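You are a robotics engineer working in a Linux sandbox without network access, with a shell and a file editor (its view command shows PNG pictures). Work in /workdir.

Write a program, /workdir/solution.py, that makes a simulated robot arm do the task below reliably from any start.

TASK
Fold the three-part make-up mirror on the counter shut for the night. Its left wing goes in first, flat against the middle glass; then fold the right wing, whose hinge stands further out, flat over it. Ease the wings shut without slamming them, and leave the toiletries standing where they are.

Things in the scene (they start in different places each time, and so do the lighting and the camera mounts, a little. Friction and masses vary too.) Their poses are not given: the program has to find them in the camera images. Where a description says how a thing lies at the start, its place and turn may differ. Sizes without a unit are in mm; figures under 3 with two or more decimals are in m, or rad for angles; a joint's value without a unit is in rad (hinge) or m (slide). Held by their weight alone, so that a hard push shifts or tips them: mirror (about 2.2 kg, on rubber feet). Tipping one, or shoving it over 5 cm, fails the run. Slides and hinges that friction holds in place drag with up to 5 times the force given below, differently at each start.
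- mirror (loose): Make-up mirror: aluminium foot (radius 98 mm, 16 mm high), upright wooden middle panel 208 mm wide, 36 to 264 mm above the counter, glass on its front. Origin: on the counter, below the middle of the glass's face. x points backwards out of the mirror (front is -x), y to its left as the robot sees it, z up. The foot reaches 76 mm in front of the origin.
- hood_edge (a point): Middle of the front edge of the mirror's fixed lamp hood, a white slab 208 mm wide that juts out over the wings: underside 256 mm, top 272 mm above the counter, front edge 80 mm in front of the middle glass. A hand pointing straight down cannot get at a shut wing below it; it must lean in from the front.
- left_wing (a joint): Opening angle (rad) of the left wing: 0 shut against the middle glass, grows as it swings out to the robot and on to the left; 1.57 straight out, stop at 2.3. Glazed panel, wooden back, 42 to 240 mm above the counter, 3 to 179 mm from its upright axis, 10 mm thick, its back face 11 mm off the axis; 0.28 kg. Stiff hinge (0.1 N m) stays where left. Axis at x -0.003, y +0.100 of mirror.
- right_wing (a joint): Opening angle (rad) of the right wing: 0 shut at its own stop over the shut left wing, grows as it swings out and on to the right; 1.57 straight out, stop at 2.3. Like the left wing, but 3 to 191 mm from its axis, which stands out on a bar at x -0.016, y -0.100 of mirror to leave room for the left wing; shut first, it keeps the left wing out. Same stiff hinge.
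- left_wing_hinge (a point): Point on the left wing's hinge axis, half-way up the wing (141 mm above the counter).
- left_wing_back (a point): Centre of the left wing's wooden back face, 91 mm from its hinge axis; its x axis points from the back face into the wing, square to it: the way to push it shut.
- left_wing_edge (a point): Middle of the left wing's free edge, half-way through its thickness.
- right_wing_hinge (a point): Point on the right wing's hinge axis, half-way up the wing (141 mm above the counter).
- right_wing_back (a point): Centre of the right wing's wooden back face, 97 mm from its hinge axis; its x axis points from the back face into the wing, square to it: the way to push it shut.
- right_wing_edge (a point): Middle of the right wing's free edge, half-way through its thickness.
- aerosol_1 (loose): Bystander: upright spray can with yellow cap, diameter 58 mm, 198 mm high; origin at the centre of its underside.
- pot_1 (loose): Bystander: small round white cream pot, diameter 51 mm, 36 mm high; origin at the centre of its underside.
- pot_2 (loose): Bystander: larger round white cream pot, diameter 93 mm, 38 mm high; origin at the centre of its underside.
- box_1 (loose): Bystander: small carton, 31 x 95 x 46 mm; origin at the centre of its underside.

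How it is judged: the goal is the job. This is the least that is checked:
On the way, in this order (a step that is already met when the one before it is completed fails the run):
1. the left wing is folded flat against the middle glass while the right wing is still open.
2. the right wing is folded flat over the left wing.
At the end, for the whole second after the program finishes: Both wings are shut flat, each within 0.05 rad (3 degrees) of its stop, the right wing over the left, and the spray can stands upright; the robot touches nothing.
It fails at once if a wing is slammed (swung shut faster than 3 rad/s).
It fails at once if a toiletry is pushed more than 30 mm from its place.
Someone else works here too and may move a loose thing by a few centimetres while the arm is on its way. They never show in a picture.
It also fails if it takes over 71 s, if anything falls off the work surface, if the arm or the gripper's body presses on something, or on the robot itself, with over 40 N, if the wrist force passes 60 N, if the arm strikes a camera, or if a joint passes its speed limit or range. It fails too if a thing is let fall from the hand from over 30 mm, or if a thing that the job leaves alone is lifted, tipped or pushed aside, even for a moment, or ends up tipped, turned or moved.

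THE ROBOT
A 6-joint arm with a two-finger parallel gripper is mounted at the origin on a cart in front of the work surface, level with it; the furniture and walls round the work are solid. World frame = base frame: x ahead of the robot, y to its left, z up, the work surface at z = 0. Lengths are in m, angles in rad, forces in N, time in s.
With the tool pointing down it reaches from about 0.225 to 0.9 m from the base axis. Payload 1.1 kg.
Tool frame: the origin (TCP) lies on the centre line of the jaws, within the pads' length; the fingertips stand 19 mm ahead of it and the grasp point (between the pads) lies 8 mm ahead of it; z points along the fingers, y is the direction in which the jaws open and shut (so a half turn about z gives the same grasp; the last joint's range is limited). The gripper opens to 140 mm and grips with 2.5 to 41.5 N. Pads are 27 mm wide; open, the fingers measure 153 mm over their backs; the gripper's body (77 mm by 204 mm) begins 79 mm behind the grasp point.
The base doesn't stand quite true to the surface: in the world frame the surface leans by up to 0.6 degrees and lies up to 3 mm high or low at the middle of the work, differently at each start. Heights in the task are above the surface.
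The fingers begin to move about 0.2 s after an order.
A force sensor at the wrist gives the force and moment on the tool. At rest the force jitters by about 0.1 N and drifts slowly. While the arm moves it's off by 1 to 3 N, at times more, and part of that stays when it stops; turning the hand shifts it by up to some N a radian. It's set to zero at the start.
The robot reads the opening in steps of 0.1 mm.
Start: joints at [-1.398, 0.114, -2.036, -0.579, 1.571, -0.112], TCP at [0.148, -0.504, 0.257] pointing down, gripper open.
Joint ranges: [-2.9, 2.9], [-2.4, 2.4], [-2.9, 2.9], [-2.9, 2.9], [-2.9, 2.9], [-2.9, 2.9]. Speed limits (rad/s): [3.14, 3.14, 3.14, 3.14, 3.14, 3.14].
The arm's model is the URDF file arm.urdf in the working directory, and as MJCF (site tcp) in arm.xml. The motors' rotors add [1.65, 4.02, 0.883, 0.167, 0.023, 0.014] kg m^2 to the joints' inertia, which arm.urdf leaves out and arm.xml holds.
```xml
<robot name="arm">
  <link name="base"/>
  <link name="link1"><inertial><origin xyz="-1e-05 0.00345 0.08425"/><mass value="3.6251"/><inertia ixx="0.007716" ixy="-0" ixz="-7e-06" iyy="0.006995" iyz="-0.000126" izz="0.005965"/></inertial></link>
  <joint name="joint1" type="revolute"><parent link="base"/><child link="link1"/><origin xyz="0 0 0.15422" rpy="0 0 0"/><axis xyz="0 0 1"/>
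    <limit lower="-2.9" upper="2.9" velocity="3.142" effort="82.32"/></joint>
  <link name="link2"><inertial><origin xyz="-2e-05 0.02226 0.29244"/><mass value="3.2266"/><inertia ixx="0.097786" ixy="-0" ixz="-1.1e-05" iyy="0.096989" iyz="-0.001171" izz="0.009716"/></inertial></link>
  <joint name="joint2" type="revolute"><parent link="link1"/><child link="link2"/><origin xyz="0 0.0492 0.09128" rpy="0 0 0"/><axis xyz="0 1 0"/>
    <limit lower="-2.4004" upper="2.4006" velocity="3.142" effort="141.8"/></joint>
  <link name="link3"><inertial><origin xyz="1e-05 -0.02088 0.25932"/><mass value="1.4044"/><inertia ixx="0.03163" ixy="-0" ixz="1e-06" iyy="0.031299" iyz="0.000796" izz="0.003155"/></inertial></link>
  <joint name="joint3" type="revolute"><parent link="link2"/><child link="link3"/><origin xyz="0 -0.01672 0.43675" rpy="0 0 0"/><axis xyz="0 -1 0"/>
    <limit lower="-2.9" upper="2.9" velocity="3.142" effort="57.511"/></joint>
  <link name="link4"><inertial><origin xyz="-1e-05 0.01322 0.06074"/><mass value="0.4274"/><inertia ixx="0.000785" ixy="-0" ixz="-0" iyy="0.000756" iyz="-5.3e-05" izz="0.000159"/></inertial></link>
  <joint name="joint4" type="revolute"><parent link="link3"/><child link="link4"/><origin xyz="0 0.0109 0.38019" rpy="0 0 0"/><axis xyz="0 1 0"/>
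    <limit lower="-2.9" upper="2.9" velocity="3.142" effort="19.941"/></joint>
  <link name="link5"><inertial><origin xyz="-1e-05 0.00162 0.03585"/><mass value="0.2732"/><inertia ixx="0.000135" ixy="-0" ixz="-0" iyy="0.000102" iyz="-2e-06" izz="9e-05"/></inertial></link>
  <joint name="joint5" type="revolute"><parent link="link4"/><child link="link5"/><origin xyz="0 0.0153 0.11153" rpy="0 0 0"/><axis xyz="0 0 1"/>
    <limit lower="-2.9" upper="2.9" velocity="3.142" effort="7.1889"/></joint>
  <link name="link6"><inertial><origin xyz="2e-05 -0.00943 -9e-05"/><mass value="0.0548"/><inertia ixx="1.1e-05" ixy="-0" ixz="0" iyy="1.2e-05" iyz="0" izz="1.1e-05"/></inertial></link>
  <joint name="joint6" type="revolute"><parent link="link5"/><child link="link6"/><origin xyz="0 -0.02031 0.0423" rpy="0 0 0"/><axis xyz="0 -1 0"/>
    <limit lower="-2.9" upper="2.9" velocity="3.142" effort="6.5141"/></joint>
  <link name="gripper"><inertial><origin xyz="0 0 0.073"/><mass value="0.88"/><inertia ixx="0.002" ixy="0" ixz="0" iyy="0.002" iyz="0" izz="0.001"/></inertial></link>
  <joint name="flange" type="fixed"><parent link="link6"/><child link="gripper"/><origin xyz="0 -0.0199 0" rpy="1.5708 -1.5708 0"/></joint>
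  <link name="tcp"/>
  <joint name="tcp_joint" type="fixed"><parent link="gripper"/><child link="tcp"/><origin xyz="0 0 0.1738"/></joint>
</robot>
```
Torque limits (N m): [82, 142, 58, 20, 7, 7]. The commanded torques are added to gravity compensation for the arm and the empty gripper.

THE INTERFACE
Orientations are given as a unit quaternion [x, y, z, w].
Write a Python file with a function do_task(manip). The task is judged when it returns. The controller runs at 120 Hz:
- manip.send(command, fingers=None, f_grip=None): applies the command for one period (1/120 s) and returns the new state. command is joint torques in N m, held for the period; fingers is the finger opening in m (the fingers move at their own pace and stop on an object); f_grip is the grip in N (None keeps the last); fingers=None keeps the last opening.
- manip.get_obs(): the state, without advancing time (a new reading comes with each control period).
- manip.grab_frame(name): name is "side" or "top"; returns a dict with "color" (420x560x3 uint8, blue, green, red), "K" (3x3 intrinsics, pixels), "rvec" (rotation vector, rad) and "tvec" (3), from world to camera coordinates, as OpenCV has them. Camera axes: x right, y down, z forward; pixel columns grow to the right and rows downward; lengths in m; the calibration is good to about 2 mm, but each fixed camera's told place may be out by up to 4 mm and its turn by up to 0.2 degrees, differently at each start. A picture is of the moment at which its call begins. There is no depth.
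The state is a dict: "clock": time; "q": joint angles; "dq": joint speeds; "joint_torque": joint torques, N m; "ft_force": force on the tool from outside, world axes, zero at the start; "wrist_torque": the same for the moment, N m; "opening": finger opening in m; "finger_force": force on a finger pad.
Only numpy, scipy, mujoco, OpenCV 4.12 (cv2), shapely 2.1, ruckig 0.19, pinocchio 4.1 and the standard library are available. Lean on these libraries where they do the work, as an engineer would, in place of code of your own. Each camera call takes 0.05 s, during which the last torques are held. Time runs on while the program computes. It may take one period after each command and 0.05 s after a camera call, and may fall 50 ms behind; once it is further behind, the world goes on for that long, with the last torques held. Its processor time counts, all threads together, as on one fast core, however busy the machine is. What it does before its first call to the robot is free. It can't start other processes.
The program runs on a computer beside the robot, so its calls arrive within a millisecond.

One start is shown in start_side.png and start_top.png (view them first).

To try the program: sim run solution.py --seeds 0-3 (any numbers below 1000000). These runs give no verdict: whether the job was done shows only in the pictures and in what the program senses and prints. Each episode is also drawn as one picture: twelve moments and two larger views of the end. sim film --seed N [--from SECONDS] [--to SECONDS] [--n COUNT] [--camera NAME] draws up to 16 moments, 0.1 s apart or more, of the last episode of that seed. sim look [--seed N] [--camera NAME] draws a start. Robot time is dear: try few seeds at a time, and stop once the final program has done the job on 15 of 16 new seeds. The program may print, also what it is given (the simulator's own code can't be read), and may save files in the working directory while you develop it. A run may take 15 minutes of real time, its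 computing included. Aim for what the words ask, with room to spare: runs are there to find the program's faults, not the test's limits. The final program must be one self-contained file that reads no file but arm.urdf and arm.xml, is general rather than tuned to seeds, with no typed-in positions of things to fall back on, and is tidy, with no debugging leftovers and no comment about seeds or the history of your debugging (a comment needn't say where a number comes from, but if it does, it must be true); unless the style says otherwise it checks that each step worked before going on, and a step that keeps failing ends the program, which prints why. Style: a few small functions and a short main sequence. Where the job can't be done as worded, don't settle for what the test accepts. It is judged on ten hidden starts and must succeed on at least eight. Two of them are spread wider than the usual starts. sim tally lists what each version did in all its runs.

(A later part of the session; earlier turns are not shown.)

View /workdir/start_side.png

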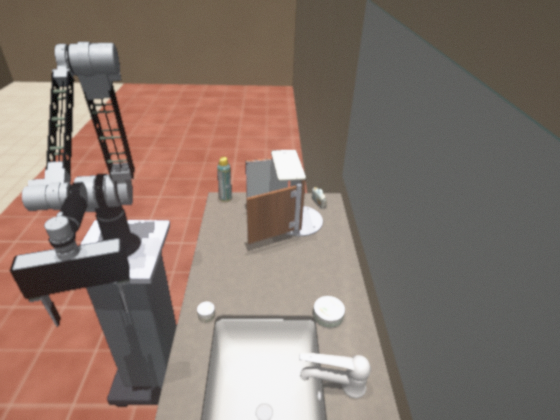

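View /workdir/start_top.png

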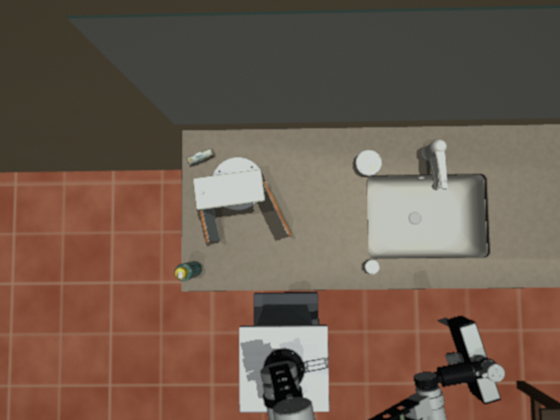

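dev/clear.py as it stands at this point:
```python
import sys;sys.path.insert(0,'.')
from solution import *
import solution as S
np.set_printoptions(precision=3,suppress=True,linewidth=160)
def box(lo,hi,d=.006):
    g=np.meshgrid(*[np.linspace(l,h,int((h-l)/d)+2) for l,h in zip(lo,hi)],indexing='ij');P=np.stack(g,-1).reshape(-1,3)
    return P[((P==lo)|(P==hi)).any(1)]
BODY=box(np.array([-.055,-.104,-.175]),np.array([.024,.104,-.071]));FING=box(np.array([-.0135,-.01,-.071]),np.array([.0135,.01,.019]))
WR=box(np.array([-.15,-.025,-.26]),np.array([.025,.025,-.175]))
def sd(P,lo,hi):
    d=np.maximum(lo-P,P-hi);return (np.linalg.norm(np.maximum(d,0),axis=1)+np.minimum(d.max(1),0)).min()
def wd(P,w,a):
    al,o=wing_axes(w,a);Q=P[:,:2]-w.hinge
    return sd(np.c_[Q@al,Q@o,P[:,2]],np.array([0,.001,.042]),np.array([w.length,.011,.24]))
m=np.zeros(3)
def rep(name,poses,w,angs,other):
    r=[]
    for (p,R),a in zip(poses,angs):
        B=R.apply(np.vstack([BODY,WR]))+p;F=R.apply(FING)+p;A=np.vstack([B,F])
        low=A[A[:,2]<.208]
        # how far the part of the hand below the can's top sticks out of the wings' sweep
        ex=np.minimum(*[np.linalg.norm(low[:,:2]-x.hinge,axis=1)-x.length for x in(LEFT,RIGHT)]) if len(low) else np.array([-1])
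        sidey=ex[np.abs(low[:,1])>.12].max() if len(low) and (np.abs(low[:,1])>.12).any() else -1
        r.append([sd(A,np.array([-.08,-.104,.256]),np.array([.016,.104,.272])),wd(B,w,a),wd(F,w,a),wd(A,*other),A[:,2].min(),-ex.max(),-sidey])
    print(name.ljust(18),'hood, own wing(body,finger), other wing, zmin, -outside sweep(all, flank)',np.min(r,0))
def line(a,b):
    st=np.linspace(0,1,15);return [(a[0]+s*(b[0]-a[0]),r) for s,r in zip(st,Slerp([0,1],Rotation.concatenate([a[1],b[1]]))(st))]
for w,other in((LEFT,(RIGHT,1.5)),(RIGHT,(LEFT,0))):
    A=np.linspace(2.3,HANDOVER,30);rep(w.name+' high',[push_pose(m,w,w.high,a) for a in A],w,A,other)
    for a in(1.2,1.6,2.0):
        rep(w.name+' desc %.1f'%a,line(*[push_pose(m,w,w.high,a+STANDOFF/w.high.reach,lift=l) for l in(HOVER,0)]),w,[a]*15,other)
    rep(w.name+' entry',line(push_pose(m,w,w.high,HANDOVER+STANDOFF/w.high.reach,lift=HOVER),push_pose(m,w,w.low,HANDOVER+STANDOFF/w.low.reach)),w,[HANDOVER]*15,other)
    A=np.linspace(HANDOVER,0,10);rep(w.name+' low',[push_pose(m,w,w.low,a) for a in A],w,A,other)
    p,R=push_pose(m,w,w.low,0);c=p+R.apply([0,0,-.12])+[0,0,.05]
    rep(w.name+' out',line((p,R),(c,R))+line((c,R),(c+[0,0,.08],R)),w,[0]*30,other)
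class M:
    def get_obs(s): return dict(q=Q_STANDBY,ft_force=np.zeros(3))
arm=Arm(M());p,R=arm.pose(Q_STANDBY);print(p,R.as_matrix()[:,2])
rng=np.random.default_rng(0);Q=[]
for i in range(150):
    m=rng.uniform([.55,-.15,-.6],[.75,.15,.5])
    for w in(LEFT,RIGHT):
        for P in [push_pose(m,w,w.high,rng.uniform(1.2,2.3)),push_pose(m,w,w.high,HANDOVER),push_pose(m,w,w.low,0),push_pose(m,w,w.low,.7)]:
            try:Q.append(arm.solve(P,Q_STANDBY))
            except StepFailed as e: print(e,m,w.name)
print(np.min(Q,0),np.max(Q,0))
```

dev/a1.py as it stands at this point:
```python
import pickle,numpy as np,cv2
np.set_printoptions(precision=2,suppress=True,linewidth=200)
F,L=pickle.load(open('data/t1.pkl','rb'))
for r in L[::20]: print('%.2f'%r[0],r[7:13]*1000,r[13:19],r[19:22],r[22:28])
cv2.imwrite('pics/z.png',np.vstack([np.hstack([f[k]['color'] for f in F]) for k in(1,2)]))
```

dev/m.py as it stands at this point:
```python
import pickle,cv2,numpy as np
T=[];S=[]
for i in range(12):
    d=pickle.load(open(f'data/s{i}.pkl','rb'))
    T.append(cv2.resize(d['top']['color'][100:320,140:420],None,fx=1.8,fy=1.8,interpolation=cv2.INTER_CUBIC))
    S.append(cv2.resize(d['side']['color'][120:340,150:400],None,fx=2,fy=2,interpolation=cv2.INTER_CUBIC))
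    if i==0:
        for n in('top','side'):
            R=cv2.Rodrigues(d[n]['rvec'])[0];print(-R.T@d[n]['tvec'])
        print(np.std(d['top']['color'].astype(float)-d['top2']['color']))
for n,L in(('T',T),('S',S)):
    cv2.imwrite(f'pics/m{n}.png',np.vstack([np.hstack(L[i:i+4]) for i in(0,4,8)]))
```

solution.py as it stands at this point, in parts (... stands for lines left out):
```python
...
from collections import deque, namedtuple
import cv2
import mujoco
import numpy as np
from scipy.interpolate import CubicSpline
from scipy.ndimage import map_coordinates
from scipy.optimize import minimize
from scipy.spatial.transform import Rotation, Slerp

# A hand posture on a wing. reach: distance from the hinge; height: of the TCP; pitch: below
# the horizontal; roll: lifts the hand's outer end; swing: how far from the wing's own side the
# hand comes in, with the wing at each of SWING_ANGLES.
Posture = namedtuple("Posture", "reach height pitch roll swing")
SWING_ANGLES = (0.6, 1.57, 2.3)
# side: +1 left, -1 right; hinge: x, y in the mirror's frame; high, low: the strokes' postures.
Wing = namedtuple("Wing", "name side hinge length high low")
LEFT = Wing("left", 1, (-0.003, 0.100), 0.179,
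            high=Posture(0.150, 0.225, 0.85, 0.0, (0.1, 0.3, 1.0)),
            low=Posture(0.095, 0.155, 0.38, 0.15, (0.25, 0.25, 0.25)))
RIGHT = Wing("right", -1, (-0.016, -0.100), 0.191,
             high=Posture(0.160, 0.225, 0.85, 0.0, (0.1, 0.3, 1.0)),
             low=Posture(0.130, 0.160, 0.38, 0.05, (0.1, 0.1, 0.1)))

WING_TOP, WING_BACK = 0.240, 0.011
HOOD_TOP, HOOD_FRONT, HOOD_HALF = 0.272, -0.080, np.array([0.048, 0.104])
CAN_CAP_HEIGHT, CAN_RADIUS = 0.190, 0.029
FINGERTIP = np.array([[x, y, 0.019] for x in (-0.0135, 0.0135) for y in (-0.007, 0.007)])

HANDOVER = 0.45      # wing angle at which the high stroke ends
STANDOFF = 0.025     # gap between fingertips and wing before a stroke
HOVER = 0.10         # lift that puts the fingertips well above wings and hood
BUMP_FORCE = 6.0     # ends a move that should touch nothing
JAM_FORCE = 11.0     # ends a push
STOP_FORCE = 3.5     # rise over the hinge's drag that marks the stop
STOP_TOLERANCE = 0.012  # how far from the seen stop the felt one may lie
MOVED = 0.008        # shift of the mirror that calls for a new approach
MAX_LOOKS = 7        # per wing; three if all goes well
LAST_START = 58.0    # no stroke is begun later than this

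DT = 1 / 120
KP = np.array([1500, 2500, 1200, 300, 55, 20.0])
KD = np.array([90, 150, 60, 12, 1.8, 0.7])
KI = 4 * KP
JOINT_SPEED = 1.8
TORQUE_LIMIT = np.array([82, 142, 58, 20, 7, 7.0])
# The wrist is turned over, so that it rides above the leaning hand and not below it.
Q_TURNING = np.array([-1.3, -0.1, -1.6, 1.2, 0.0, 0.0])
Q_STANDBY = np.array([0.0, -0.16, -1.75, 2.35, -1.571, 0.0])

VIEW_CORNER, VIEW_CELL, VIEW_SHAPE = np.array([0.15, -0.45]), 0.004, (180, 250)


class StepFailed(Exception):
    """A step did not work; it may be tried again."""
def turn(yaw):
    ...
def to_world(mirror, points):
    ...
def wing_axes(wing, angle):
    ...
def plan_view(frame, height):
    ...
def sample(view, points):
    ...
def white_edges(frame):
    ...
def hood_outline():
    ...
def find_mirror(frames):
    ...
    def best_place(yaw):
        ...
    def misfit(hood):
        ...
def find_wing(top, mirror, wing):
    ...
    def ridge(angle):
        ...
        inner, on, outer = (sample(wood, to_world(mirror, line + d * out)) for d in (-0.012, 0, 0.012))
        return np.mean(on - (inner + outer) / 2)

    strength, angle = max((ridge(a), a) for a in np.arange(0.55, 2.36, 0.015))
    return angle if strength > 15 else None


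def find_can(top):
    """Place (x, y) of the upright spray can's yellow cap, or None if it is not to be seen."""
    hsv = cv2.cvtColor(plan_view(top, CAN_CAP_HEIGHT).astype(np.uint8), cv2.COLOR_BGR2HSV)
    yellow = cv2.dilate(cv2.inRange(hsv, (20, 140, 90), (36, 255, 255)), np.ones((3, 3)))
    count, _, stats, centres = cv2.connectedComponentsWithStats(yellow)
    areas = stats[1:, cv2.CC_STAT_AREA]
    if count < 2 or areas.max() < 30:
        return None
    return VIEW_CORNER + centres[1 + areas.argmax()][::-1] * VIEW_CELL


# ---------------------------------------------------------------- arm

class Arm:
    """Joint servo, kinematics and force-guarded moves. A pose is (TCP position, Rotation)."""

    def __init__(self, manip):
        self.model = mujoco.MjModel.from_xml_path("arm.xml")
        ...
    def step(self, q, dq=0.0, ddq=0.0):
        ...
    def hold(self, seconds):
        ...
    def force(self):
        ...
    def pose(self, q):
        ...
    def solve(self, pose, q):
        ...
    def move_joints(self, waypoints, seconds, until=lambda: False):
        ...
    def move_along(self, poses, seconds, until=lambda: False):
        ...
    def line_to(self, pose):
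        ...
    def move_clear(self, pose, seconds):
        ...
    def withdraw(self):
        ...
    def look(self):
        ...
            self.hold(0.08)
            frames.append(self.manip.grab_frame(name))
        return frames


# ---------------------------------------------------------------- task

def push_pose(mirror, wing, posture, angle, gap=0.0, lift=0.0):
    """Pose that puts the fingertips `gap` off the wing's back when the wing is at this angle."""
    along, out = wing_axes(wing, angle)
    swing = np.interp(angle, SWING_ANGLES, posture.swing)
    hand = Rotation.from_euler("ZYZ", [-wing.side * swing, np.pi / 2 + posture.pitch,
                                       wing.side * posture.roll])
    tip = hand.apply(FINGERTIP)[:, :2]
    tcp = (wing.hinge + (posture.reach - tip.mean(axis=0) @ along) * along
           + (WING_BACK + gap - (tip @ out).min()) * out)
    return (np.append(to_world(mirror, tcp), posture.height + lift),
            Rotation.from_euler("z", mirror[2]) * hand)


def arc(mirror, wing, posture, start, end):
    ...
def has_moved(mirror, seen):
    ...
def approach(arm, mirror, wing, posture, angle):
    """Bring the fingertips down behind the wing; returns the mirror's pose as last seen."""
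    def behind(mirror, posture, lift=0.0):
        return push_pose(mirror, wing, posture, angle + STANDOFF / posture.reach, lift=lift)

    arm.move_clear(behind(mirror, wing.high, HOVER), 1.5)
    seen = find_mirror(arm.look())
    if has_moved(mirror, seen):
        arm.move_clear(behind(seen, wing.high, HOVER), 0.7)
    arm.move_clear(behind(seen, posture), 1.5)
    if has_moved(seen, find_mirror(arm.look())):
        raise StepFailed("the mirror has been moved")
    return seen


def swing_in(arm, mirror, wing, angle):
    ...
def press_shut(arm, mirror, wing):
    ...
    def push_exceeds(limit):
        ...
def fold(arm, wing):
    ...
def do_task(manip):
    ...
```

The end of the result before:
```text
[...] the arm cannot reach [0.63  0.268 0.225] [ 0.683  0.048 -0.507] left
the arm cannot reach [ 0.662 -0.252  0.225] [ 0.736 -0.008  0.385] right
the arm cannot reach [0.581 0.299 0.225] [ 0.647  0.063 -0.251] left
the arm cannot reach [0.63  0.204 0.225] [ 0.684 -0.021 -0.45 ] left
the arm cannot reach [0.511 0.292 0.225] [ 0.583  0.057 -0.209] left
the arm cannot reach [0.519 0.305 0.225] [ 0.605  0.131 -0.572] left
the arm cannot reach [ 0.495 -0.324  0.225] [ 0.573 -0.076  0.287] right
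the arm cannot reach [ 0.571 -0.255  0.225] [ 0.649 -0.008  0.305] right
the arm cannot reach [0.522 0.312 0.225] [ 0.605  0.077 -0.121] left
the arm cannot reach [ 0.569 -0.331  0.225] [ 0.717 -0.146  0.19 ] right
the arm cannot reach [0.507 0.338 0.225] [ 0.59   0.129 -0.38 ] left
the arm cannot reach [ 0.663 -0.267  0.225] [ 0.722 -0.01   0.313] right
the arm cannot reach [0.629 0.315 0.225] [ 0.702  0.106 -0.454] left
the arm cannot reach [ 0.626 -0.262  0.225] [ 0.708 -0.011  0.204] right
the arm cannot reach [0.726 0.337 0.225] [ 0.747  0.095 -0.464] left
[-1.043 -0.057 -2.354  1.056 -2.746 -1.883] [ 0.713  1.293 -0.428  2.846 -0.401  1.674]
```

```bash
cd /workdir; python - <<'E'
s=open('solution.py').read()
a=s.index("# A hand posture");b=s.index("WING_TOP,")
s=s[:a]+'''# How the hand meets a wing. reach: distance from the hinge; height: of the TCP. With the wing
# at each of POSTURE_ANGLES, pitch: how steeply the fingers point down; swing: how far round
# from the mirror's front, towards the wing's own side, the hand comes in.
Posture = namedtuple("Posture", "reach height pitch swing")
POSTURE_ANGLES = (0.7, 1.57, 2.3)
# side: +1 left, -1 right; hinge: x, y in the mirror's frame; high, low: the strokes' postures.
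Wing = namedtuple("Wing", "name side hinge length high low")
LEFT = Wing("left", 1, (-0.003, 0.100), 0.179,
            high=Posture(0.150, 0.228, (0.75, 0.55, 0.40), (0.10, 0.10, 0.65)),
            low=Posture(0.090, 0.150, (0.38,) * 3, (0.15,) * 3))
RIGHT = Wing("right", -1, (-0.016, -0.100), 0.191,
             high=Posture(0.160, 0.228, (0.65, 0.55, 0.40), (0.10, 0.10, 0.65)),
             low=Posture(0.120, 0.155, (0.42,) * 3, (0.0,) * 3))

'''+s[b:]
a=s.index("    swing = np.interp");b=s.index("    tip = hand")
s=s[:a]+'''    pitch, swing = (np.interp(angle, POSTURE_ANGLES, v) for v in (posture.pitch, posture.swing))
    hand = Rotation.from_euler("ZY", [-wing.side * swing, np.pi / 2 + pitch])
'''+s[b:]
s=s.replace("[0.0, -0.16, -1.75, 2.35, -1.571, 0.0]","[0.0, -0.2, -1.85, 2.05, -1.571, 0.0]")
open('solution.py','w').write(s)
E
cat >> dev/clear.py <<'E'
print('q4 pct',np.percentile(np.array(Q)[:,3],[50,90,99]))
# clearance to the can over wide scenes
def cand(P,c):
    r=np.linalg.norm(P[:,:2]-c,axis=1)
    return min(np.hypot(np.maximum(r-.029,0),np.maximum(P[:,2]-.17,0)).min(),np.hypot(np.maximum(r-.018,0),np.maximum(P[:,2]-.198,0)).min())
m0=np.zeros(3)
for w in(LEFT,RIGHT):
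    ps=line(push_pose(m0,w,w.high,HANDOVER+STANDOFF/w.high.reach,lift=HOVER),push_pose(m0,w,w.low,HANDOVER+STANDOFF/w.low.reach))[-6:]+[push_pose(m0,w,w.low,a) for a in(.4,.2,0)]
    A=np.vstack([R.apply(np.vstack([BODY,WR,FING]))+p for p,R in ps]);A=A[A[:,2]<.25]
    D=[]
    for i in range(1500):
        m=rng.uniform([.57,-.14,-.5],[.72,.12,.4]);c=rng.uniform([.29,.24],[.41,.36])*[1,rng.choice([-1,1])]
        c=(c-m[:2])@turn(m[2])
        if min(np.linalg.norm(c-x.hinge)-x.length for x in(LEFT,RIGHT))<.05: continue
        D.append(cand(A,c))
    print(w.name,'can clearance pct 0,1,5,50',np.percentile(D,[0,1,5,50]))
E
python dev/clear.py
```

```text
left high          hood, own wing(body,finger), other wing, zmin, -outside sweep(all, flank) [ 0.021  0.055 -0.005  0.019  0.205  0.015  0.02 ]
left desc 1.2      hood, own wing(body,finger), other wing, zmin, -outside sweep(all, flank) [0.065 0.065 0.021 0.091 0.206 0.018 1.   ]
left desc 1.6      hood, own wing(body,finger), other wing, zmin, -outside sweep(all, flank) [0.07  0.057 0.021 0.159 0.207 0.02  0.02 ]
left desc 2.0      hood, own wing(body,finger), other wing, zmin, -outside sweep(all, flank) [0.092 0.055 0.021 0.239 0.208 0.02  0.02 ]
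left entry         hood, own wing(body,finger), other wing, zmin, -outside sweep(all, flank) [ 0.007  0.064  0.024  0.019  0.13  -0.126 -0.078]
left low           hood, own wing(body,finger), other wing, zmin, -outside sweep(all, flank) [ 0.023  0.043 -0.001  0.012  0.13  -0.111 -0.055]
left out           hood, own wing(body,finger), other wing, zmin, -outside sweep(all, flank) [ 0.016  0.056 -0.     0.012  0.13  -0.073 -0.03 ]
right high         hood, own wing(body,finger), other wing, zmin, -outside sweep(all, flank) [ 0.032  0.053 -0.005  0.081  0.206  0.017  0.022]
right desc 1.2     hood, own wing(body,finger), other wing, zmin, -outside sweep(all, flank) [0.088 0.064 0.021 0.155 0.206 0.02  1.   ]
right desc 1.6     hood, own wing(body,finger), other wing, zmin, -outside sweep(all, flank) [0.092 0.055 0.021 0.162 0.207 0.022 0.022]
right desc 2.0     hood, own wing(body,finger), other wing, zmin, -outside sweep(all, flank) [0.106 0.053 0.021 0.169 0.208 0.023 0.023]
right entry        hood, own wing(body,finger), other wing, zmin, -outside sweep(all, flank) [ 0.029  0.056  0.024  0.085  0.135 -0.116 -0.086]
right low          hood, own wing(body,finger), other wing, zmin, -outside sweep(all, flank) [ 0.025  0.036 -0.001  0.013  0.135 -0.099 -0.057]
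right out          hood, own wing(body,finger), other wing, zmin, -outside sweep(all, flank) [ 0.025  0.065  0.     0.013  0.135 -0.054 -0.039]
[0.392 0.059 0.4  ] [ 0.848  0.    -0.53 ]
the arm cannot reach [ 0.618 -0.385  0.228] [ 0.713 -0.149  0.343] right
the arm cannot reach [0.579 0.359 0.228] [ 0.676  0.128 -0.116] left
the arm cannot reach [0.738 0.386 0.228] [ 0.735  0.14  -0.584] left
the arm cannot reach [ 0.692 -0.361  0.228] [ 0.741 -0.105  0.47 ] right
the arm cannot reach [ 0.582 -0.261  0.228] [ 0.658 -0.017  0.424] right
the arm cannot reach [ 0.547 -0.365  0.228] [ 0.673 -0.141  0.191] right
the arm cannot reach [0.637 0.373 0.228] [ 0.653  0.129 -0.527] left
the arm cannot reach [ 0.643 -0.382  0.228] [ 0.732 -0.137  0.305] right
the arm cannot reach [0.663 0.377 0.228] [ 0.691  0.133 -0.461] left
the arm cannot reach [ 0.647 -0.197  0.228] [0.712 0.05  0.454] right
the arm cannot reach [0.603 0.349 0.228] [ 0.67   0.139 -0.521] left
the arm cannot reach [ 0.598 -0.35   0.228] [ 0.666 -0.091  0.289] right
the arm cannot reach [ 0.607 -0.206  0.228] [0.671 0.047 0.405] right
the arm cannot reach [0.592 0.345 0.228] [ 0.635  0.113 -0.505] left
the arm cannot reach [0.643 0.334 0.228] [ 0.699  0.106 -0.447] left
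the arm cannot reach [0.658 0.339 0.228] [ 0.746  0.103 -0.133] left
the arm cannot reach [ 0.592 -0.18   0.228] [0.651 0.076 0.405] right
the arm cannot reach [ 0.607 -0.366  0.228] [ 0.667 -0.113  0.427] right
the arm cannot reach [0.7   0.259 0.228] [ 0.729  0.025 -0.556] left
the arm cannot reach [ 0.434 -0.31   0.228] [ 0.565 -0.076  0.032] right
the arm cannot reach [0.527 0.274 0.228] [ 0.554  0.024 -0.39 ] left
the arm cannot reach [ 0.506 -0.348  0.228] [ 0.558 -0.092  0.44 ] right
the arm cannot reach [ 0.723 -0.202  0.228] [0.742 0.065 0.479] right
the arm cannot reach [ 0.595 -0.314  0.228] [ 0.689 -0.091  0.469] right
the arm cannot reach [ 0.585 -0.238  0.228] [0.627 0.02  0.484] right
the arm cannot reach [ 0.622 -0.361  0.228] [ 0.647 -0.095  0.469] right
the arm cannot reach [ 0.476 -0.309  0.228] [ 0.579 -0.066  0.204] right
the arm cannot reach [ 0.654 -0.251  0.228] [ 0.736 -0.008  0.385] right
the arm cannot reach [ 0.487 -0.324  0.228] [ 0.573 -0.076  0.287] right
the arm cannot reach [ 0.563 -0.255  0.228] [ 0.649 -0.008  0.305] right
the arm cannot reach [ 0.655 -0.268  0.228] [ 0.722 -0.01   0.313] right
the arm cannot reach [ 0.617 -0.262  0.228] [ 0.708 -0.011  0.204] right
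the arm cannot reach [0.718 0.338 0.228] [ 0.747  0.095 -0.464] left
[-1.163 -0.187 -2.333  1.036 -2.736 -1.753] [ 0.806  1.207 -0.395  2.796 -0.406  1.617]
q4 pct [1.541 2.066 2.669]
left can clearance pct 0,1,5,50 [0.    0.001 0.025 0.172]
right can clearance pct 0,1,5,50 [0.    0.004 0.032 0.172]
```

```bash
cd /workdir; python - <<'E'
s=open('solution.py').read()
a=s.index("POSTURE_ANGLES = ");b=s.index("WING_TOP,")
s=s[:a]+'''POSTURE_ANGLES = (0.25, 0.7, 1.57, 2.3)
# side: +1 left, -1 right; hinge: x, y in the mirror's frame; high, low: the strokes' postures.
Wing = namedtuple("Wing", "name side hinge length high low")
LEFT = Wing("left", 1, (-0.003, 0.100), 0.179,
            high=Posture(0.150, 0.228, (0.75, 0.75, 0.55, 0.45), (0.1, 0.1, 0.1, 0.65)),
            low=Posture(0.090, 0.150, (0.38, 0.60, 0.60, 0.60), (0.18,) * 4))
RIGHT = Wing("right", -1, (-0.016, -0.100), 0.191,
             high=Posture(0.160, 0.228, (0.65, 0.65, 0.55, 0.45), (0.1, 0.1, 0.1, 0.65)),
             low=Posture(0.120, 0.155, (0.42, 0.65, 0.65, 0.65), (0.0,) * 4))

'''+s[b:]
a=s.index("def find_can");b=s.index("# ---------------------------------------------------------------- arm")
s=s[:a]+s[b:]
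s=s.replace("CAN_CAP_HEIGHT, CAN_RADIUS = 0.190, 0.029\n","")
a=s.index("FINGERTIP =");b=s.index("\nHANDOVER")
s=s[:a]+'''# Points on the edges of the shut fingers, in the tool frame, from the tips backwards.
FINGERS = np.array([[x, y, z] for z in np.arange(0.019, -0.06, -0.002)
                    for x in (-0.0135, 0.0135) for y in (-0.007, 0.007)])
'''+s[b:]
s=s.replace("HOVER = 0.10         # lift that puts the fingertips well above wings and hood\n","HOVER_HEIGHT = 0.33  # the fingertips are well above wings and hood\nMAX_SKEW = 0.95      # turn of the hand out of the arm's plane that the wrist allows\n")
a=s.index("def push_pose");b=s.index("def arc")
s=s[:a]+'''def push_pose(mirror, wing, posture, angle):
    """Pose in which the fingers just touch the wing's back when the wing is at this angle."""
    along, out = (turn(mirror[2]) @ axis for axis in wing_axes(wing, angle))
    spot = to_world(mirror, np.array(wing.hinge)) + posture.reach * along + WING_BACK * out
    pitch, swing = (np.interp(angle, POSTURE_ANGLES, v) for v in (posture.pitch, posture.swing))
    bearing = np.arctan2(spot[1], spot[0])
    heading = np.clip(mirror[2] - wing.side * swing, bearing - MAX_SKEW, bearing + MAX_SKEW)
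    hand = Rotation.from_euler("ZY", [heading, np.pi / 2 + pitch])
    fingers = hand.apply(FINGERS)[:, :2]
    tip = fingers[:4].mean(axis=0) @ along
    facing = fingers[fingers @ along - tip < wing.length - posture.reach]
    return np.append(spot - tip * along - (facing @ out).min() * out, posture.height), hand


def hover_pose(pose):
    """Above this pose and a little back, so that the way down misses the hood."""
    back = pose[0] - pose[1].apply([0, 0, 0.06])
    return np.append(back[:2], HOVER_HEIGHT), pose[1]


'''+s[b:]
a=s.index("    def behind(");b=s.index("    if has_moved(seen, find")
s=s[:a]+'''    behind = angle + STANDOFF / posture.reach
    arm.move_clear(hover_pose(push_pose(mirror, wing, posture, behind)), 1.3)
    seen = find_mirror(arm.look())
    start = push_pose(seen, wing, posture, behind)
    if has_moved(mirror, seen):
        arm.move_clear(hover_pose(start), 0.7)
    arm.move_clear(start, 1.5)
'''+s[b:]
s=s.replace("[0.0, -0.2, -1.85, 2.05, -1.571, 0.0]","[0.0, -0.3, -1.92, 2.1, -1.571, 0.0]")
open('solution.py','w').write(s)
s=open('dev/clear.py').read()
s=s.replace("line(*[push_pose(m,w,w.high,a+STANDOFF/w.high.reach,lift=l) for l in(HOVER,0)])","desc(push_pose(m,w,w.high,a+STANDOFF/w.high.reach))")
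s=s.replace("line(push_pose(m,w,w.high,HANDOVER+STANDOFF/w.high.reach,lift=HOVER),","desc(").replace("line(push_pose(m0,w,w.high,HANDOVER+STANDOFF/w.high.reach,lift=HOVER),","desc(")
s=s.replace("for w,other in","""def desc(p): return line(hover_pose(p),p)
_pp=S.push_pose
def push_pose(m,w,po,a):
    if m.any(): return _pp(m,w,po,a)
    p,R=_pp(np.array([.65,0,0]),w,po,a);return p-[.65,0,0],R
for w,other in""",1).replace("rng.uniform(1.2,2.3)","rng.uniform(1.2,2.45)")
open('dev/clear.py','w').write(s)
E
python dev/clear.py
```

```text
left high          hood, own wing(body,finger), other wing, zmin, -outside sweep(all, flank) [ 0.021  0.053 -0.003  0.019  0.205  0.015  0.019]
left desc 1.2      hood, own wing(body,finger), other wing, zmin, -outside sweep(all, flank) [0.071 0.065 0.021 0.091 0.206 0.018 1.   ]
left desc 1.6      hood, own wing(body,finger), other wing, zmin, -outside sweep(all, flank) [0.075 0.056 0.021 0.159 0.207 0.02  0.02 ]
left desc 2.0      hood, own wing(body,finger), other wing, zmin, -outside sweep(all, flank) [0.095 0.054 0.022 0.238 0.207 0.02  0.02 ]
left entry         hood, own wing(body,finger), other wing, zmin, -outside sweep(all, flank) [ 0.017  0.05   0.024  0.044  0.128 -0.054 -0.03 ]
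left low           hood, own wing(body,finger), other wing, zmin, -outside sweep(all, flank) [ 0.022  0.038 -0.001  0.014  0.129 -0.094 -0.044]
left out           hood, own wing(body,finger), other wing, zmin, -outside sweep(all, flank) [ 0.014  0.053 -0.001  0.014  0.13  -0.074 -0.027]
right high         hood, own wing(body,finger), other wing, zmin, -outside sweep(all, flank) [ 0.032  0.05  -0.003  0.081  0.206  0.017  0.02 ]
right desc 1.2     hood, own wing(body,finger), other wing, zmin, -outside sweep(all, flank) [0.092 0.064 0.021 0.155 0.206 0.02  1.   ]
right desc 1.6     hood, own wing(body,finger), other wing, zmin, -outside sweep(all, flank) [0.095 0.055 0.021 0.162 0.207 0.022 0.022]
right desc 2.0     hood, own wing(body,finger), other wing, zmin, -outside sweep(all, flank) [0.109 0.052 0.022 0.169 0.207 0.022 0.022]
right entry        hood, own wing(body,finger), other wing, zmin, -outside sweep(all, flank) [ 0.045  0.038  0.023  0.085  0.133 -0.063 -0.03 ]
right low          hood, own wing(body,finger), other wing, zmin, -outside sweep(all, flank) [ 0.025  0.028 -0.001  0.013  0.134 -0.082 -0.057]
right out          hood, own wing(body,finger), other wing, zmin, -outside sweep(all, flank) [ 0.025  0.065  0.     0.013  0.135 -0.054 -0.039]
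[0.346 0.059 0.398] [ 0.837  0.    -0.547]
the arm cannot reach [0.78  0.392 0.228] [ 0.735  0.14  -0.584] left
the arm cannot reach [ 0.727 -0.373  0.228] [ 0.741 -0.105  0.47 ] right
the arm cannot reach [ 0.672 -0.398  0.228] [ 0.732 -0.137  0.305] right
the arm cannot reach [0.7   0.387 0.228] [ 0.691  0.133 -0.461] left
the arm cannot reach [0.723 0.269 0.228] [ 0.729  0.025 -0.556] left
the arm cannot reach [ 0.764 -0.208  0.228] [0.742 0.065 0.479] right
the arm cannot reach [ 0.673 -0.368  0.228] [ 0.647 -0.095  0.469] right
the arm cannot reach [0.75  0.348 0.228] [ 0.747  0.095 -0.464] left
[-1.152 -0.202 -2.336  1.08  -2.684 -1.542] [ 0.826  1.349 -0.074  2.807 -0.53   0.988]
q4 pct [1.693 2.133 2.485]
left can clearance pct 0,1,5,50 [0.    0.018 0.047 0.182]
right can clearance pct 0,1,5,50 [0.002 0.023 0.049 0.178]
```

```bash
cd /workdir; cat > dev/mk.py <<'E'
s=open('solution.py').read()
s+='''
import pickle
_do=do_task;_fm=find_mirror;_fw=find_wing;_st=Arm.step;LOG=[];FR=[];NOW=[0]
def find_mirror(fr):
    FR.append(fr);m=_fm(fr);print('  %.1f mirror'%NOW[0],m.round(4));return m
def find_wing(t,m,w):
    a=_fw(t,m,w);print('  wing',w.name,a);return a
def _step(s,q,dq=0.,ddq=0.):
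    _st(s,q,dq,ddq);o=s.obs;NOW[0]=o['clock'];LOG.append(np.r_[o['clock'],q,o['q'],o['ft_force']])
Arm.step=_step
def do_task(manip):
    try:_do(manip)
    finally:
        n='data/r%d.pkl'%int(abs(FR[0][0]['tvec'][0])*1e6);pickle.dump((np.array(LOG),FR),open(n,'wb'));print(n)
'''
open('dev/dbg.py','w').write(s)
E
python dev/mk.py; sim run dev/dbg.py --seeds 0-1
```

```text
seed 0: ran (45.58 s)
  peaks (forces smoothed over 0.04 s; joint_speed as a share of its limit): {'wrist_N': 9.11, 'joint_speed': 0.49}
  printed:
      4.8 mirror [0.6589 0.0776 0.032 ]
      wing left 1.735000000000001
      6.8 mirror [0.6589 0.0776 0.0321]
      8.5 mirror [0.6589 0.0776 0.0322]
      14.2 mirror [0.6584 0.0772 0.0429]
      wing left None
      15.7 mirror [0.6584 0.0772 0.0429]
      17.5 mirror [0.6584 0.0771 0.0422]
    left wing: drag 4.6 N, pressed with 6.9 N, stop felt -8.1 mm from where it was seen
      24.2 mirror [0.6645 0.0746 0.0259]
      wing left None
      24.5 mirror [0.6644 0.0747 0.0261]
      wing right 1.9450000000000014
      26.9 mirror [0.6644 0.0747 0.0261]
      28.7 mirror [0.6644 0.0747 0.0261]
      34.7 mirror [0.6646 0.0744 0.027 ]
      wing right None
      36.2 mirror [0.6646 0.0744 0.0274]
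      38.0 mirror [0.6646 0.0745 0.0272]
    right wing: drag 1.0 N, pressed with 6.7 N, stop felt -1.2 mm from where it was seen
      44.2 mirror [0.6645 0.0745 0.0266]
      wing right None
    Both wings are shut.
    data/r6808.pkl
seed 1: ran (44.48 s)
  peaks (forces smoothed over 0.04 s; joint_speed as a share of its limit): {'wrist_N': 9.52, 'joint_speed': 0.51}
  printed:
      4.8 mirror [ 0.6536 -0.0221  0.1158]
      wing left 1.4650000000000007
      6.4 mirror [ 0.6536 -0.0221  0.1162]
      8.2 mirror [ 0.6535 -0.022   0.1161]
      13.4 mirror [ 0.653  -0.0221  0.1153]
      wing left None
      14.9 mirror [ 0.653  -0.0221  0.1148]
      16.7 mirror [ 0.653  -0.0221  0.1155]
    left wing: drag 3.4 N, pressed with 8.5 N, stop felt -3.3 mm from where it was seen
      23.0 mirror [ 0.6531 -0.0221  0.1167]
      wing left None
      23.3 mirror [ 0.653  -0.0221  0.1157]
      wing right 1.750000000000001
      26.0 mirror [ 0.653  -0.0221  0.116 ]
      27.8 mirror [ 0.653  -0.0221  0.1159]
      33.5 mirror [ 0.6526 -0.0228  0.1042]
      wing right None
      35.0 mirror [ 0.6526 -0.0227  0.1052]
      36.8 mirror [ 0.6526 -0.0227  0.1048]
    right wing: drag 3.3 N, pressed with 8.5 N, stop felt -3.0 mm from where it was seen
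      43.1 mirror [ 0.6531 -0.0227  0.1105]
      wing right None
    Both wings are shut.
    data/r14653.pkl
seed 0 drawn, picture: /workdir/pics/film_15_0.png
seed 1 drawn, picture: /workdir/pics/film_15_1.png
2 run
```

```bash
cd /workdir; cat > dev/p.py <<'E'
import sys,pickle;sys.path.insert(0,'.')
from solution import *
class M:
    def get_obs(s): return dict(q=Q_STANDBY,ft_force=np.zeros(3))
arm=Arm(M());rows=[]
for n in sys.argv[1:]:
    L,FR=pickle.load(open(f'data/r{n}.pkl','rb'));t=L[:,0]
    F=np.stack([np.convolve(L[:,13+i],np.ones(5)/5,'same') for i in range(3)],1)
    P=np.array([arm.pose(q)[0] for q in L[:,7:13]]);E=np.array([arm.pose(q)[0] for q in L[:,1:7]])-P
    im=np.full((400,2000,3),255,np.uint8);X=t*2000/48
    for v in range(-12,7,2): cv2.line(im,(0,140-v*20),(2000,140-v*20),(220,)*3);cv2.putText(im,str(v),(0,140-v*20),0,.4,0)
    for s in range(0,48,2): cv2.putText(im,str(s),(int(s*2000/48),395),0,.4,0)
    for y,c in((F[:,0],(0,0,255)),(F[:,1],(0,160,0)),(F[:,2],(255,0,0)),(np.linalg.norm(E,axis=1)*1000+4,(0,0,0)),((P[:,0]-.62)*200,(200,0,200))):
        cv2.polylines(im,[np.c_[X,140-y*20].astype(np.int32)],False,c)
    rows.append(im)
cv2.imwrite('pics/z.png',np.vstack(rows))
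E
python dev/p.py 6808 14653
```

View /workdir/pics/z.png

View /workdir/pics/film_15_0.png

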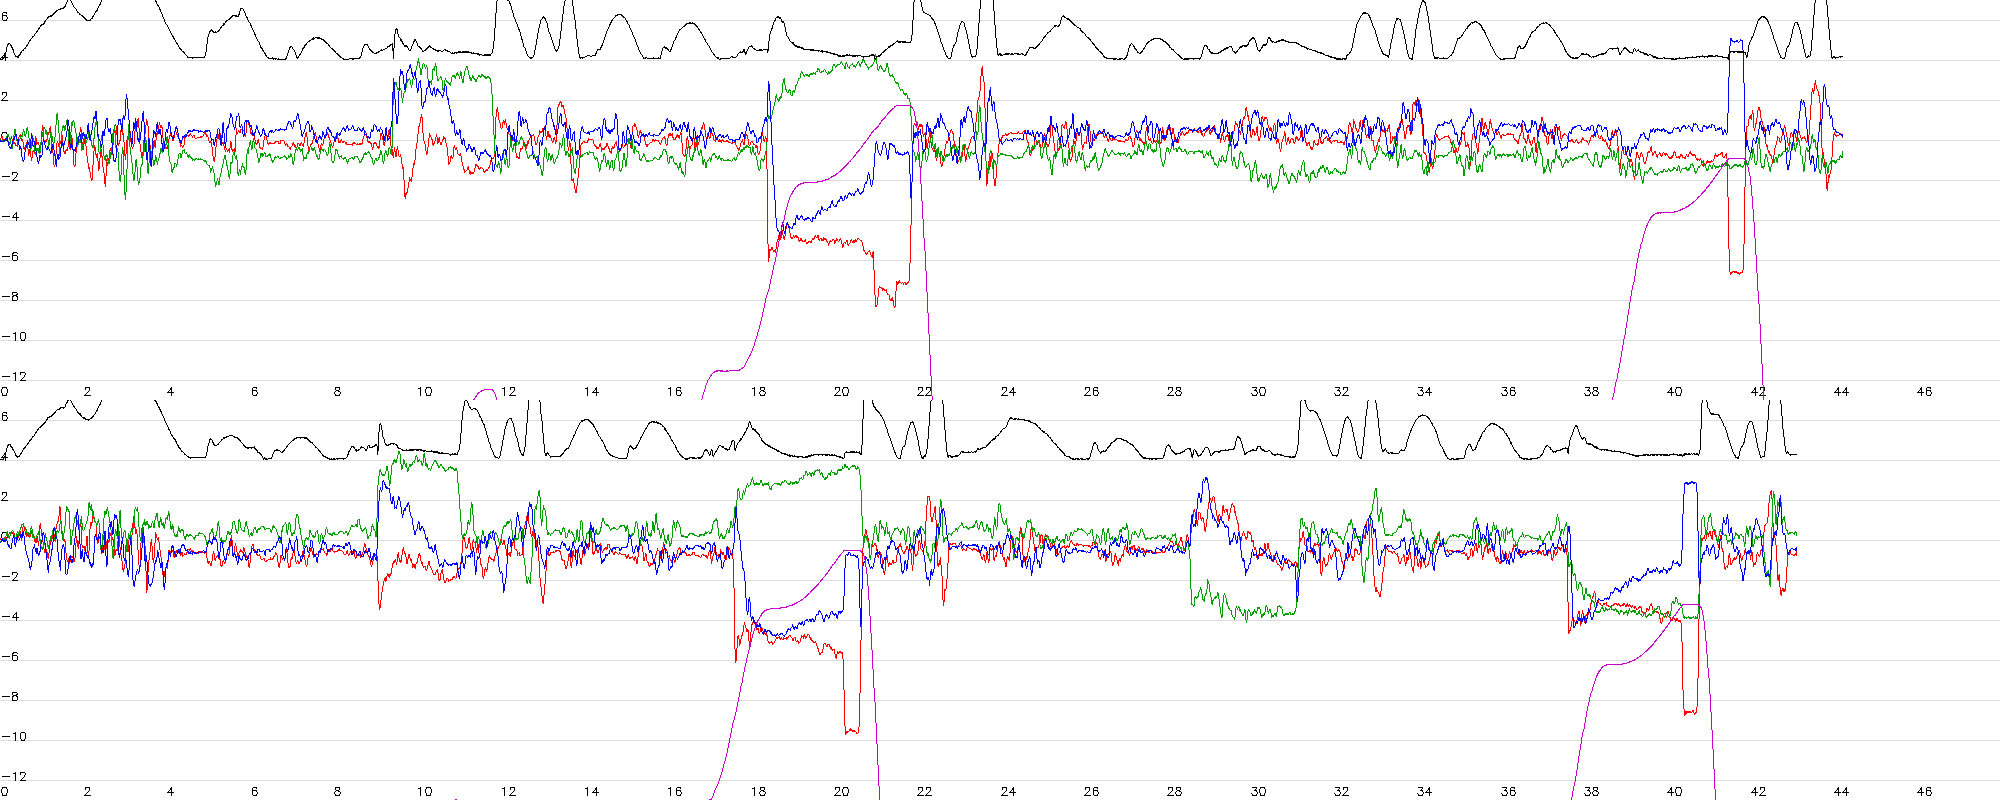

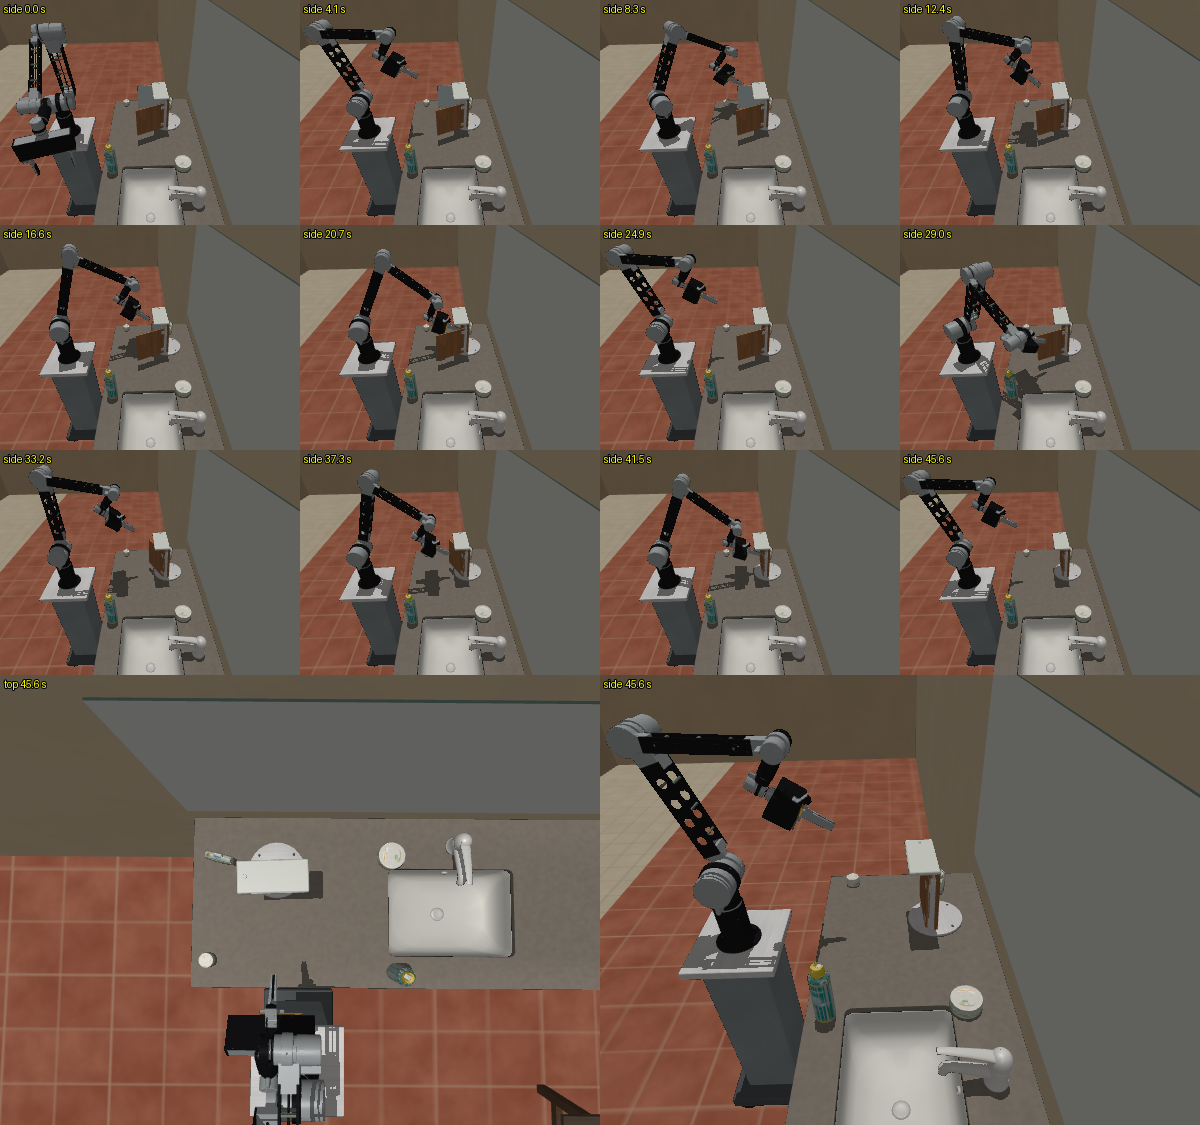

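```bash
cd /workdir; python - <<'E'
s=open('solution.py').read()
a=s.index("# How the hand meets");b=s.index("WING_TOP,")
s=s[:a]+'''# How the hand meets a wing. reach: distance from the hinge. The rest is given for the wing at
# each of `angles`. height: of the TCP; pitch: how steeply the fingers point down; swing: how far
# round from the mirror's front, towards the wing's own side, the hand comes in.
# The low strokes slide down the wing, so that the fingers' friction presses the mirror onto
# the counter and does not drag it about.
Posture = namedtuple("Posture", "reach angles height pitch swing")
# side: +1 left, -1 right; hinge: x, y in the mirror's frame; high, low: the strokes' postures.
Wing = namedtuple("Wing", "name side hinge length high low")
LEFT = Wing("left", 1, (-0.003, 0.100), 0.179,
            high=Posture(0.150, (0.7, 1.57, 2.3), (0.228,) * 3, (0.75, 0.55, 0.45), (0.1, 0.1, 0.65)),
            low=Posture(0.095, (-0.2, 0.25, 0.7), (0.130, 0.153, 0.180), (0.38, 0.38, 0.55), (0.2,) * 3))
RIGHT = Wing("right", -1, (-0.016, -0.100), 0.191,
             high=Posture(0.160, (0.7, 1.57, 2.3), (0.228,) * 3, (0.65, 0.55, 0.45), (0.1, 0.1, 0.65)),
             low=Posture(0.120, (-0.2, 0.25, 0.7), (0.138, 0.165, 0.195), (0.42, 0.42, 0.60), (0.0,) * 3))

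'''+s[b:]
s=s.replace("""    pitch, swing = (np.interp(angle, POSTURE_ANGLES, v) for v in (posture.pitch, posture.swing))
""","""    height, pitch, swing = (np.interp(angle, posture.angles, values)
                            for values in (posture.height, posture.pitch, posture.swing))
""").replace("* out, posture.height), hand","* out, height), hand").replace("STOP_FORCE = 3.5 ","STOP_FORCE = 3.0 ")
open('solution.py','w').write(s)
E
python dev/clear.py | grep -v cannot
cat > dev/w.py <<'E'
import sys,pickle,glob;sys.path.insert(0,'.')
from solution import *
def st(top,mirror,wing):
    view=plan_view(top,WING_TOP);res=[]
    for wood in (view[...,2]-view[...,0], (view[...,2]+view[...,1])/2-view[...,0]):
        reaches=np.linspace(.7,.97,12)[:,None]*wing.length
        def ridge(angle):
            along,out=wing_axes(wing,angle);line=wing.hinge+reaches*along+.007*out
            i,on,o=(sample(wood,to_world(mirror,line+d*out)) for d in(-.012,0,.012))
            return np.median(on-np.maximum(i,o)),angle,np.median(on)
        res.append('%.0f @%.2f on %.0f'%max(ridge(a) for a in np.arange(.55,2.36,.015))+' floor %.0f'%np.median(wood[20:70,-15:]))
    return res
for i in range(12):
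    d=pickle.load(open(f'data/s{i}.pkl','rb'));m=find_mirror([d['top'],d['side']]);print(i,st(d['top'],m,LEFT),st(d['top'],m,RIGHT))
for n in sorted(glob.glob('data/r*.pkl')):
    FR=pickle.load(open(n,'rb'))[1]
    for k in(3,6,10,13): m=find_mirror(FR[k]);print(n,k,st(FR[k][0],m,LEFT),st(FR[k][0],m,RIGHT))
cv2.imwrite('pics/z.png',np.vstack([np.hstack([f[0]['color'][80:380,130:450] for f in FR[i:i+5]]) for i in(0,7)]))
E
python dev/w.py
```

View /workdir/pics/z.png

```text
left high          hood, own wing(body,finger), other wing, zmin, -outside sweep(all, flank) [ 0.021  0.053 -0.003  0.019  0.205  0.015  0.019]
left desc 1.2      hood, own wing(body,finger), other wing, zmin, -outside sweep(all, flank) [0.071 0.065 0.021 0.091 0.206 0.018 1.   ]
left desc 1.6      hood, own wing(body,finger), other wing, zmin, -outside sweep(all, flank) [0.075 0.056 0.021 0.159 0.207 0.02  0.02 ]
left desc 2.0      hood, own wing(body,finger), other wing, zmin, -outside sweep(all, flank) [0.095 0.054 0.022 0.238 0.207 0.02  0.02 ]
left entry         hood, own wing(body,finger), other wing, zmin, -outside sweep(all, flank) [ 0.017  0.062  0.024  0.043  0.159 -0.023  0.007]
left low           hood, own wing(body,finger), other wing, zmin, -outside sweep(all, flank) [ 0.023  0.044 -0.001  0.01   0.121 -0.097 -0.036]
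left out           hood, own wing(body,finger), other wing, zmin, -outside sweep(all, flank) [ 0.02   0.051 -0.001  0.01   0.121 -0.097 -0.036]
right high         hood, own wing(body,finger), other wing, zmin, -outside sweep(all, flank) [ 0.032  0.05  -0.003  0.081  0.206  0.017  0.02 ]
right desc 1.2     hood, own wing(body,finger), other wing, zmin, -outside sweep(all, flank) [0.092 0.064 0.021 0.155 0.206 0.02  1.   ]
right desc 1.6     hood, own wing(body,finger), other wing, zmin, -outside sweep(all, flank) [0.095 0.055 0.021 0.162 0.207 0.022 0.022]
right desc 2.0     hood, own wing(body,finger), other wing, zmin, -outside sweep(all, flank) [0.109 0.052 0.022 0.169 0.207 0.022 0.022]
right entry        hood, own wing(body,finger), other wing, zmin, -outside sweep(all, flank) [0.039 0.056 0.023 0.085 0.17  0.012 1.   ]
right low          hood, own wing(body,finger), other wing, zmin, -outside sweep(all, flank) [ 0.029  0.036 -0.001  0.013  0.13  -0.068 -0.052]
right out          hood, own wing(body,finger), other wing, zmin, -outside sweep(all, flank) [ 0.028  0.065  0.     0.013  0.13  -0.068 -0.047]
[0.346 0.059 0.398] [ 0.837  0.    -0.547]
[-1.152 -0.202 -2.336  1.052 -2.684 -1.542] [ 0.826  1.349 -0.074  2.807 -0.529  0.988]
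q4 pct [1.698 2.134 2.485]
left can clearance pct 0,1,5,50 [0.    0.019 0.053 0.185]
right can clearance pct 0,1,5,50 [0.007 0.031 0.056 0.184]
0 ['43 @1.74 on 64 floor 78', '29 @1.74 on 46 floor 50'] ['59 @1.95 on 69 floor 78', '42 @1.95 on 50 floor 50']
1 ['65 @1.47 on 79 floor 85', '45 @1.47 on 56 floor 55'] ['47 @1.75 on 72 floor 85', '30 @1.75 on 52 floor 55']
2 ['59 @1.62 on 82 floor 89', '41 @1.62 on 61 floor 58'] ['65 @1.87 on 78 floor 89', '47 @1.87 on 57 floor 58']
3 ['44 @1.32 on 63 floor 76', '30 @1.32 on 46 floor 48'] ['36 @1.77 on 56 floor 76', '24 @1.77 on 41 floor 48']
4 ['57 @1.62 on 81 floor 78', '39 @1.62 on 58 floor 50'] ['56 @1.74 on 81 floor 78', '38 @1.74 on 58 floor 50']
5 ['60 @1.29 on 76 floor 75', '42 @1.29 on 55 floor 48'] ['48 @1.75 on 76 floor 75', '33 @1.75 on 55 floor 48']
6 ['49 @1.83 on 68 floor 70', '36 @1.83 on 50 floor 44'] ['49 @1.86 on 67 floor 70', '35 @1.86 on 50 floor 44']
7 ['37 @1.44 on 57 floor 73', '25 @1.44 on 41 floor 47'] ['34 @1.92 on 54 floor 73', '22 @1.92 on 40 floor 47']
8 ['57 @1.80 on 89 floor 74', '40 @1.80 on 65 floor 46'] ['58 @1.74 on 82 floor 74', '40 @1.74 on 59 floor 46']
9 ['54 @1.69 on 77 floor 81', '37 @1.69 on 56 floor 52'] ['42 @1.92 on 66 floor 81', '28 @1.92 on 49 floor 52']
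10 ['58 @1.56 on 73 floor 83', '39 @1.56 on 52 floor 53'] ['51 @1.69 on 73 floor 83', '34 @1.69 on 52 floor 53']
11 ['58 @1.33 on 77 floor 82', '41 @1.33 on 57 floor 52'] ['57 @1.92 on 69 floor 82', '40 @1.92 on 51 floor 52']
data/r14653.pkl 3 ['0 @1.14 on 27 floor 87', '0 @1.14 on 22 floor 56'] ['48 @1.75 on 74 floor 87', '31 @1.75 on 53 floor 56']
data/r14653.pkl 6 ['1 @1.44 on 27 floor 87', '1 @1.14 on 22 floor 56'] ['48 @1.75 on 74 floor 87', '32 @1.75 on 53 floor 56']
data/r14653.pkl 10 ['0 @1.66 on 26 floor 86', '0 @2.04 on 22 floor 56'] ['1 @0.84 on 27 floor 86', '1 @0.84 on 22 floor 56']
data/r14653.pkl 13 ['0 @2.02 on 26 floor 86', '0 @1.15 on 22 floor 56'] ['0 @0.84 on 26 floor 86', '0 @0.84 on 22 floor 56']
data/r6808.pkl 3 ['1 @1.15 on 22 floor 79', '1 @1.15 on 18 floor 51'] ['62 @1.95 on 72 floor 79', '44 @1.95 on 52 floor 51']
data/r6808.pkl 6 ['0 @1.18 on 22 floor 79', '0 @1.18 on 18 floor 51'] ['63 @1.95 on 73 floor 79', '45 @1.95 on 52 floor 51']
data/r6808.pkl 10 ['0 @1.68 on 21 floor 79', '0 @1.66 on 18 floor 51'] ['0 @1.60 on 21 floor 79', '0 @0.81 on 18 floor 51']
data/r6808.pkl 13 ['0 @1.68 on 21 floor 79', '0 @1.50 on 18 floor 51'] ['0 @1.60 on 21 floor 79', '0 @1.60 on 17 floor 51']
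```

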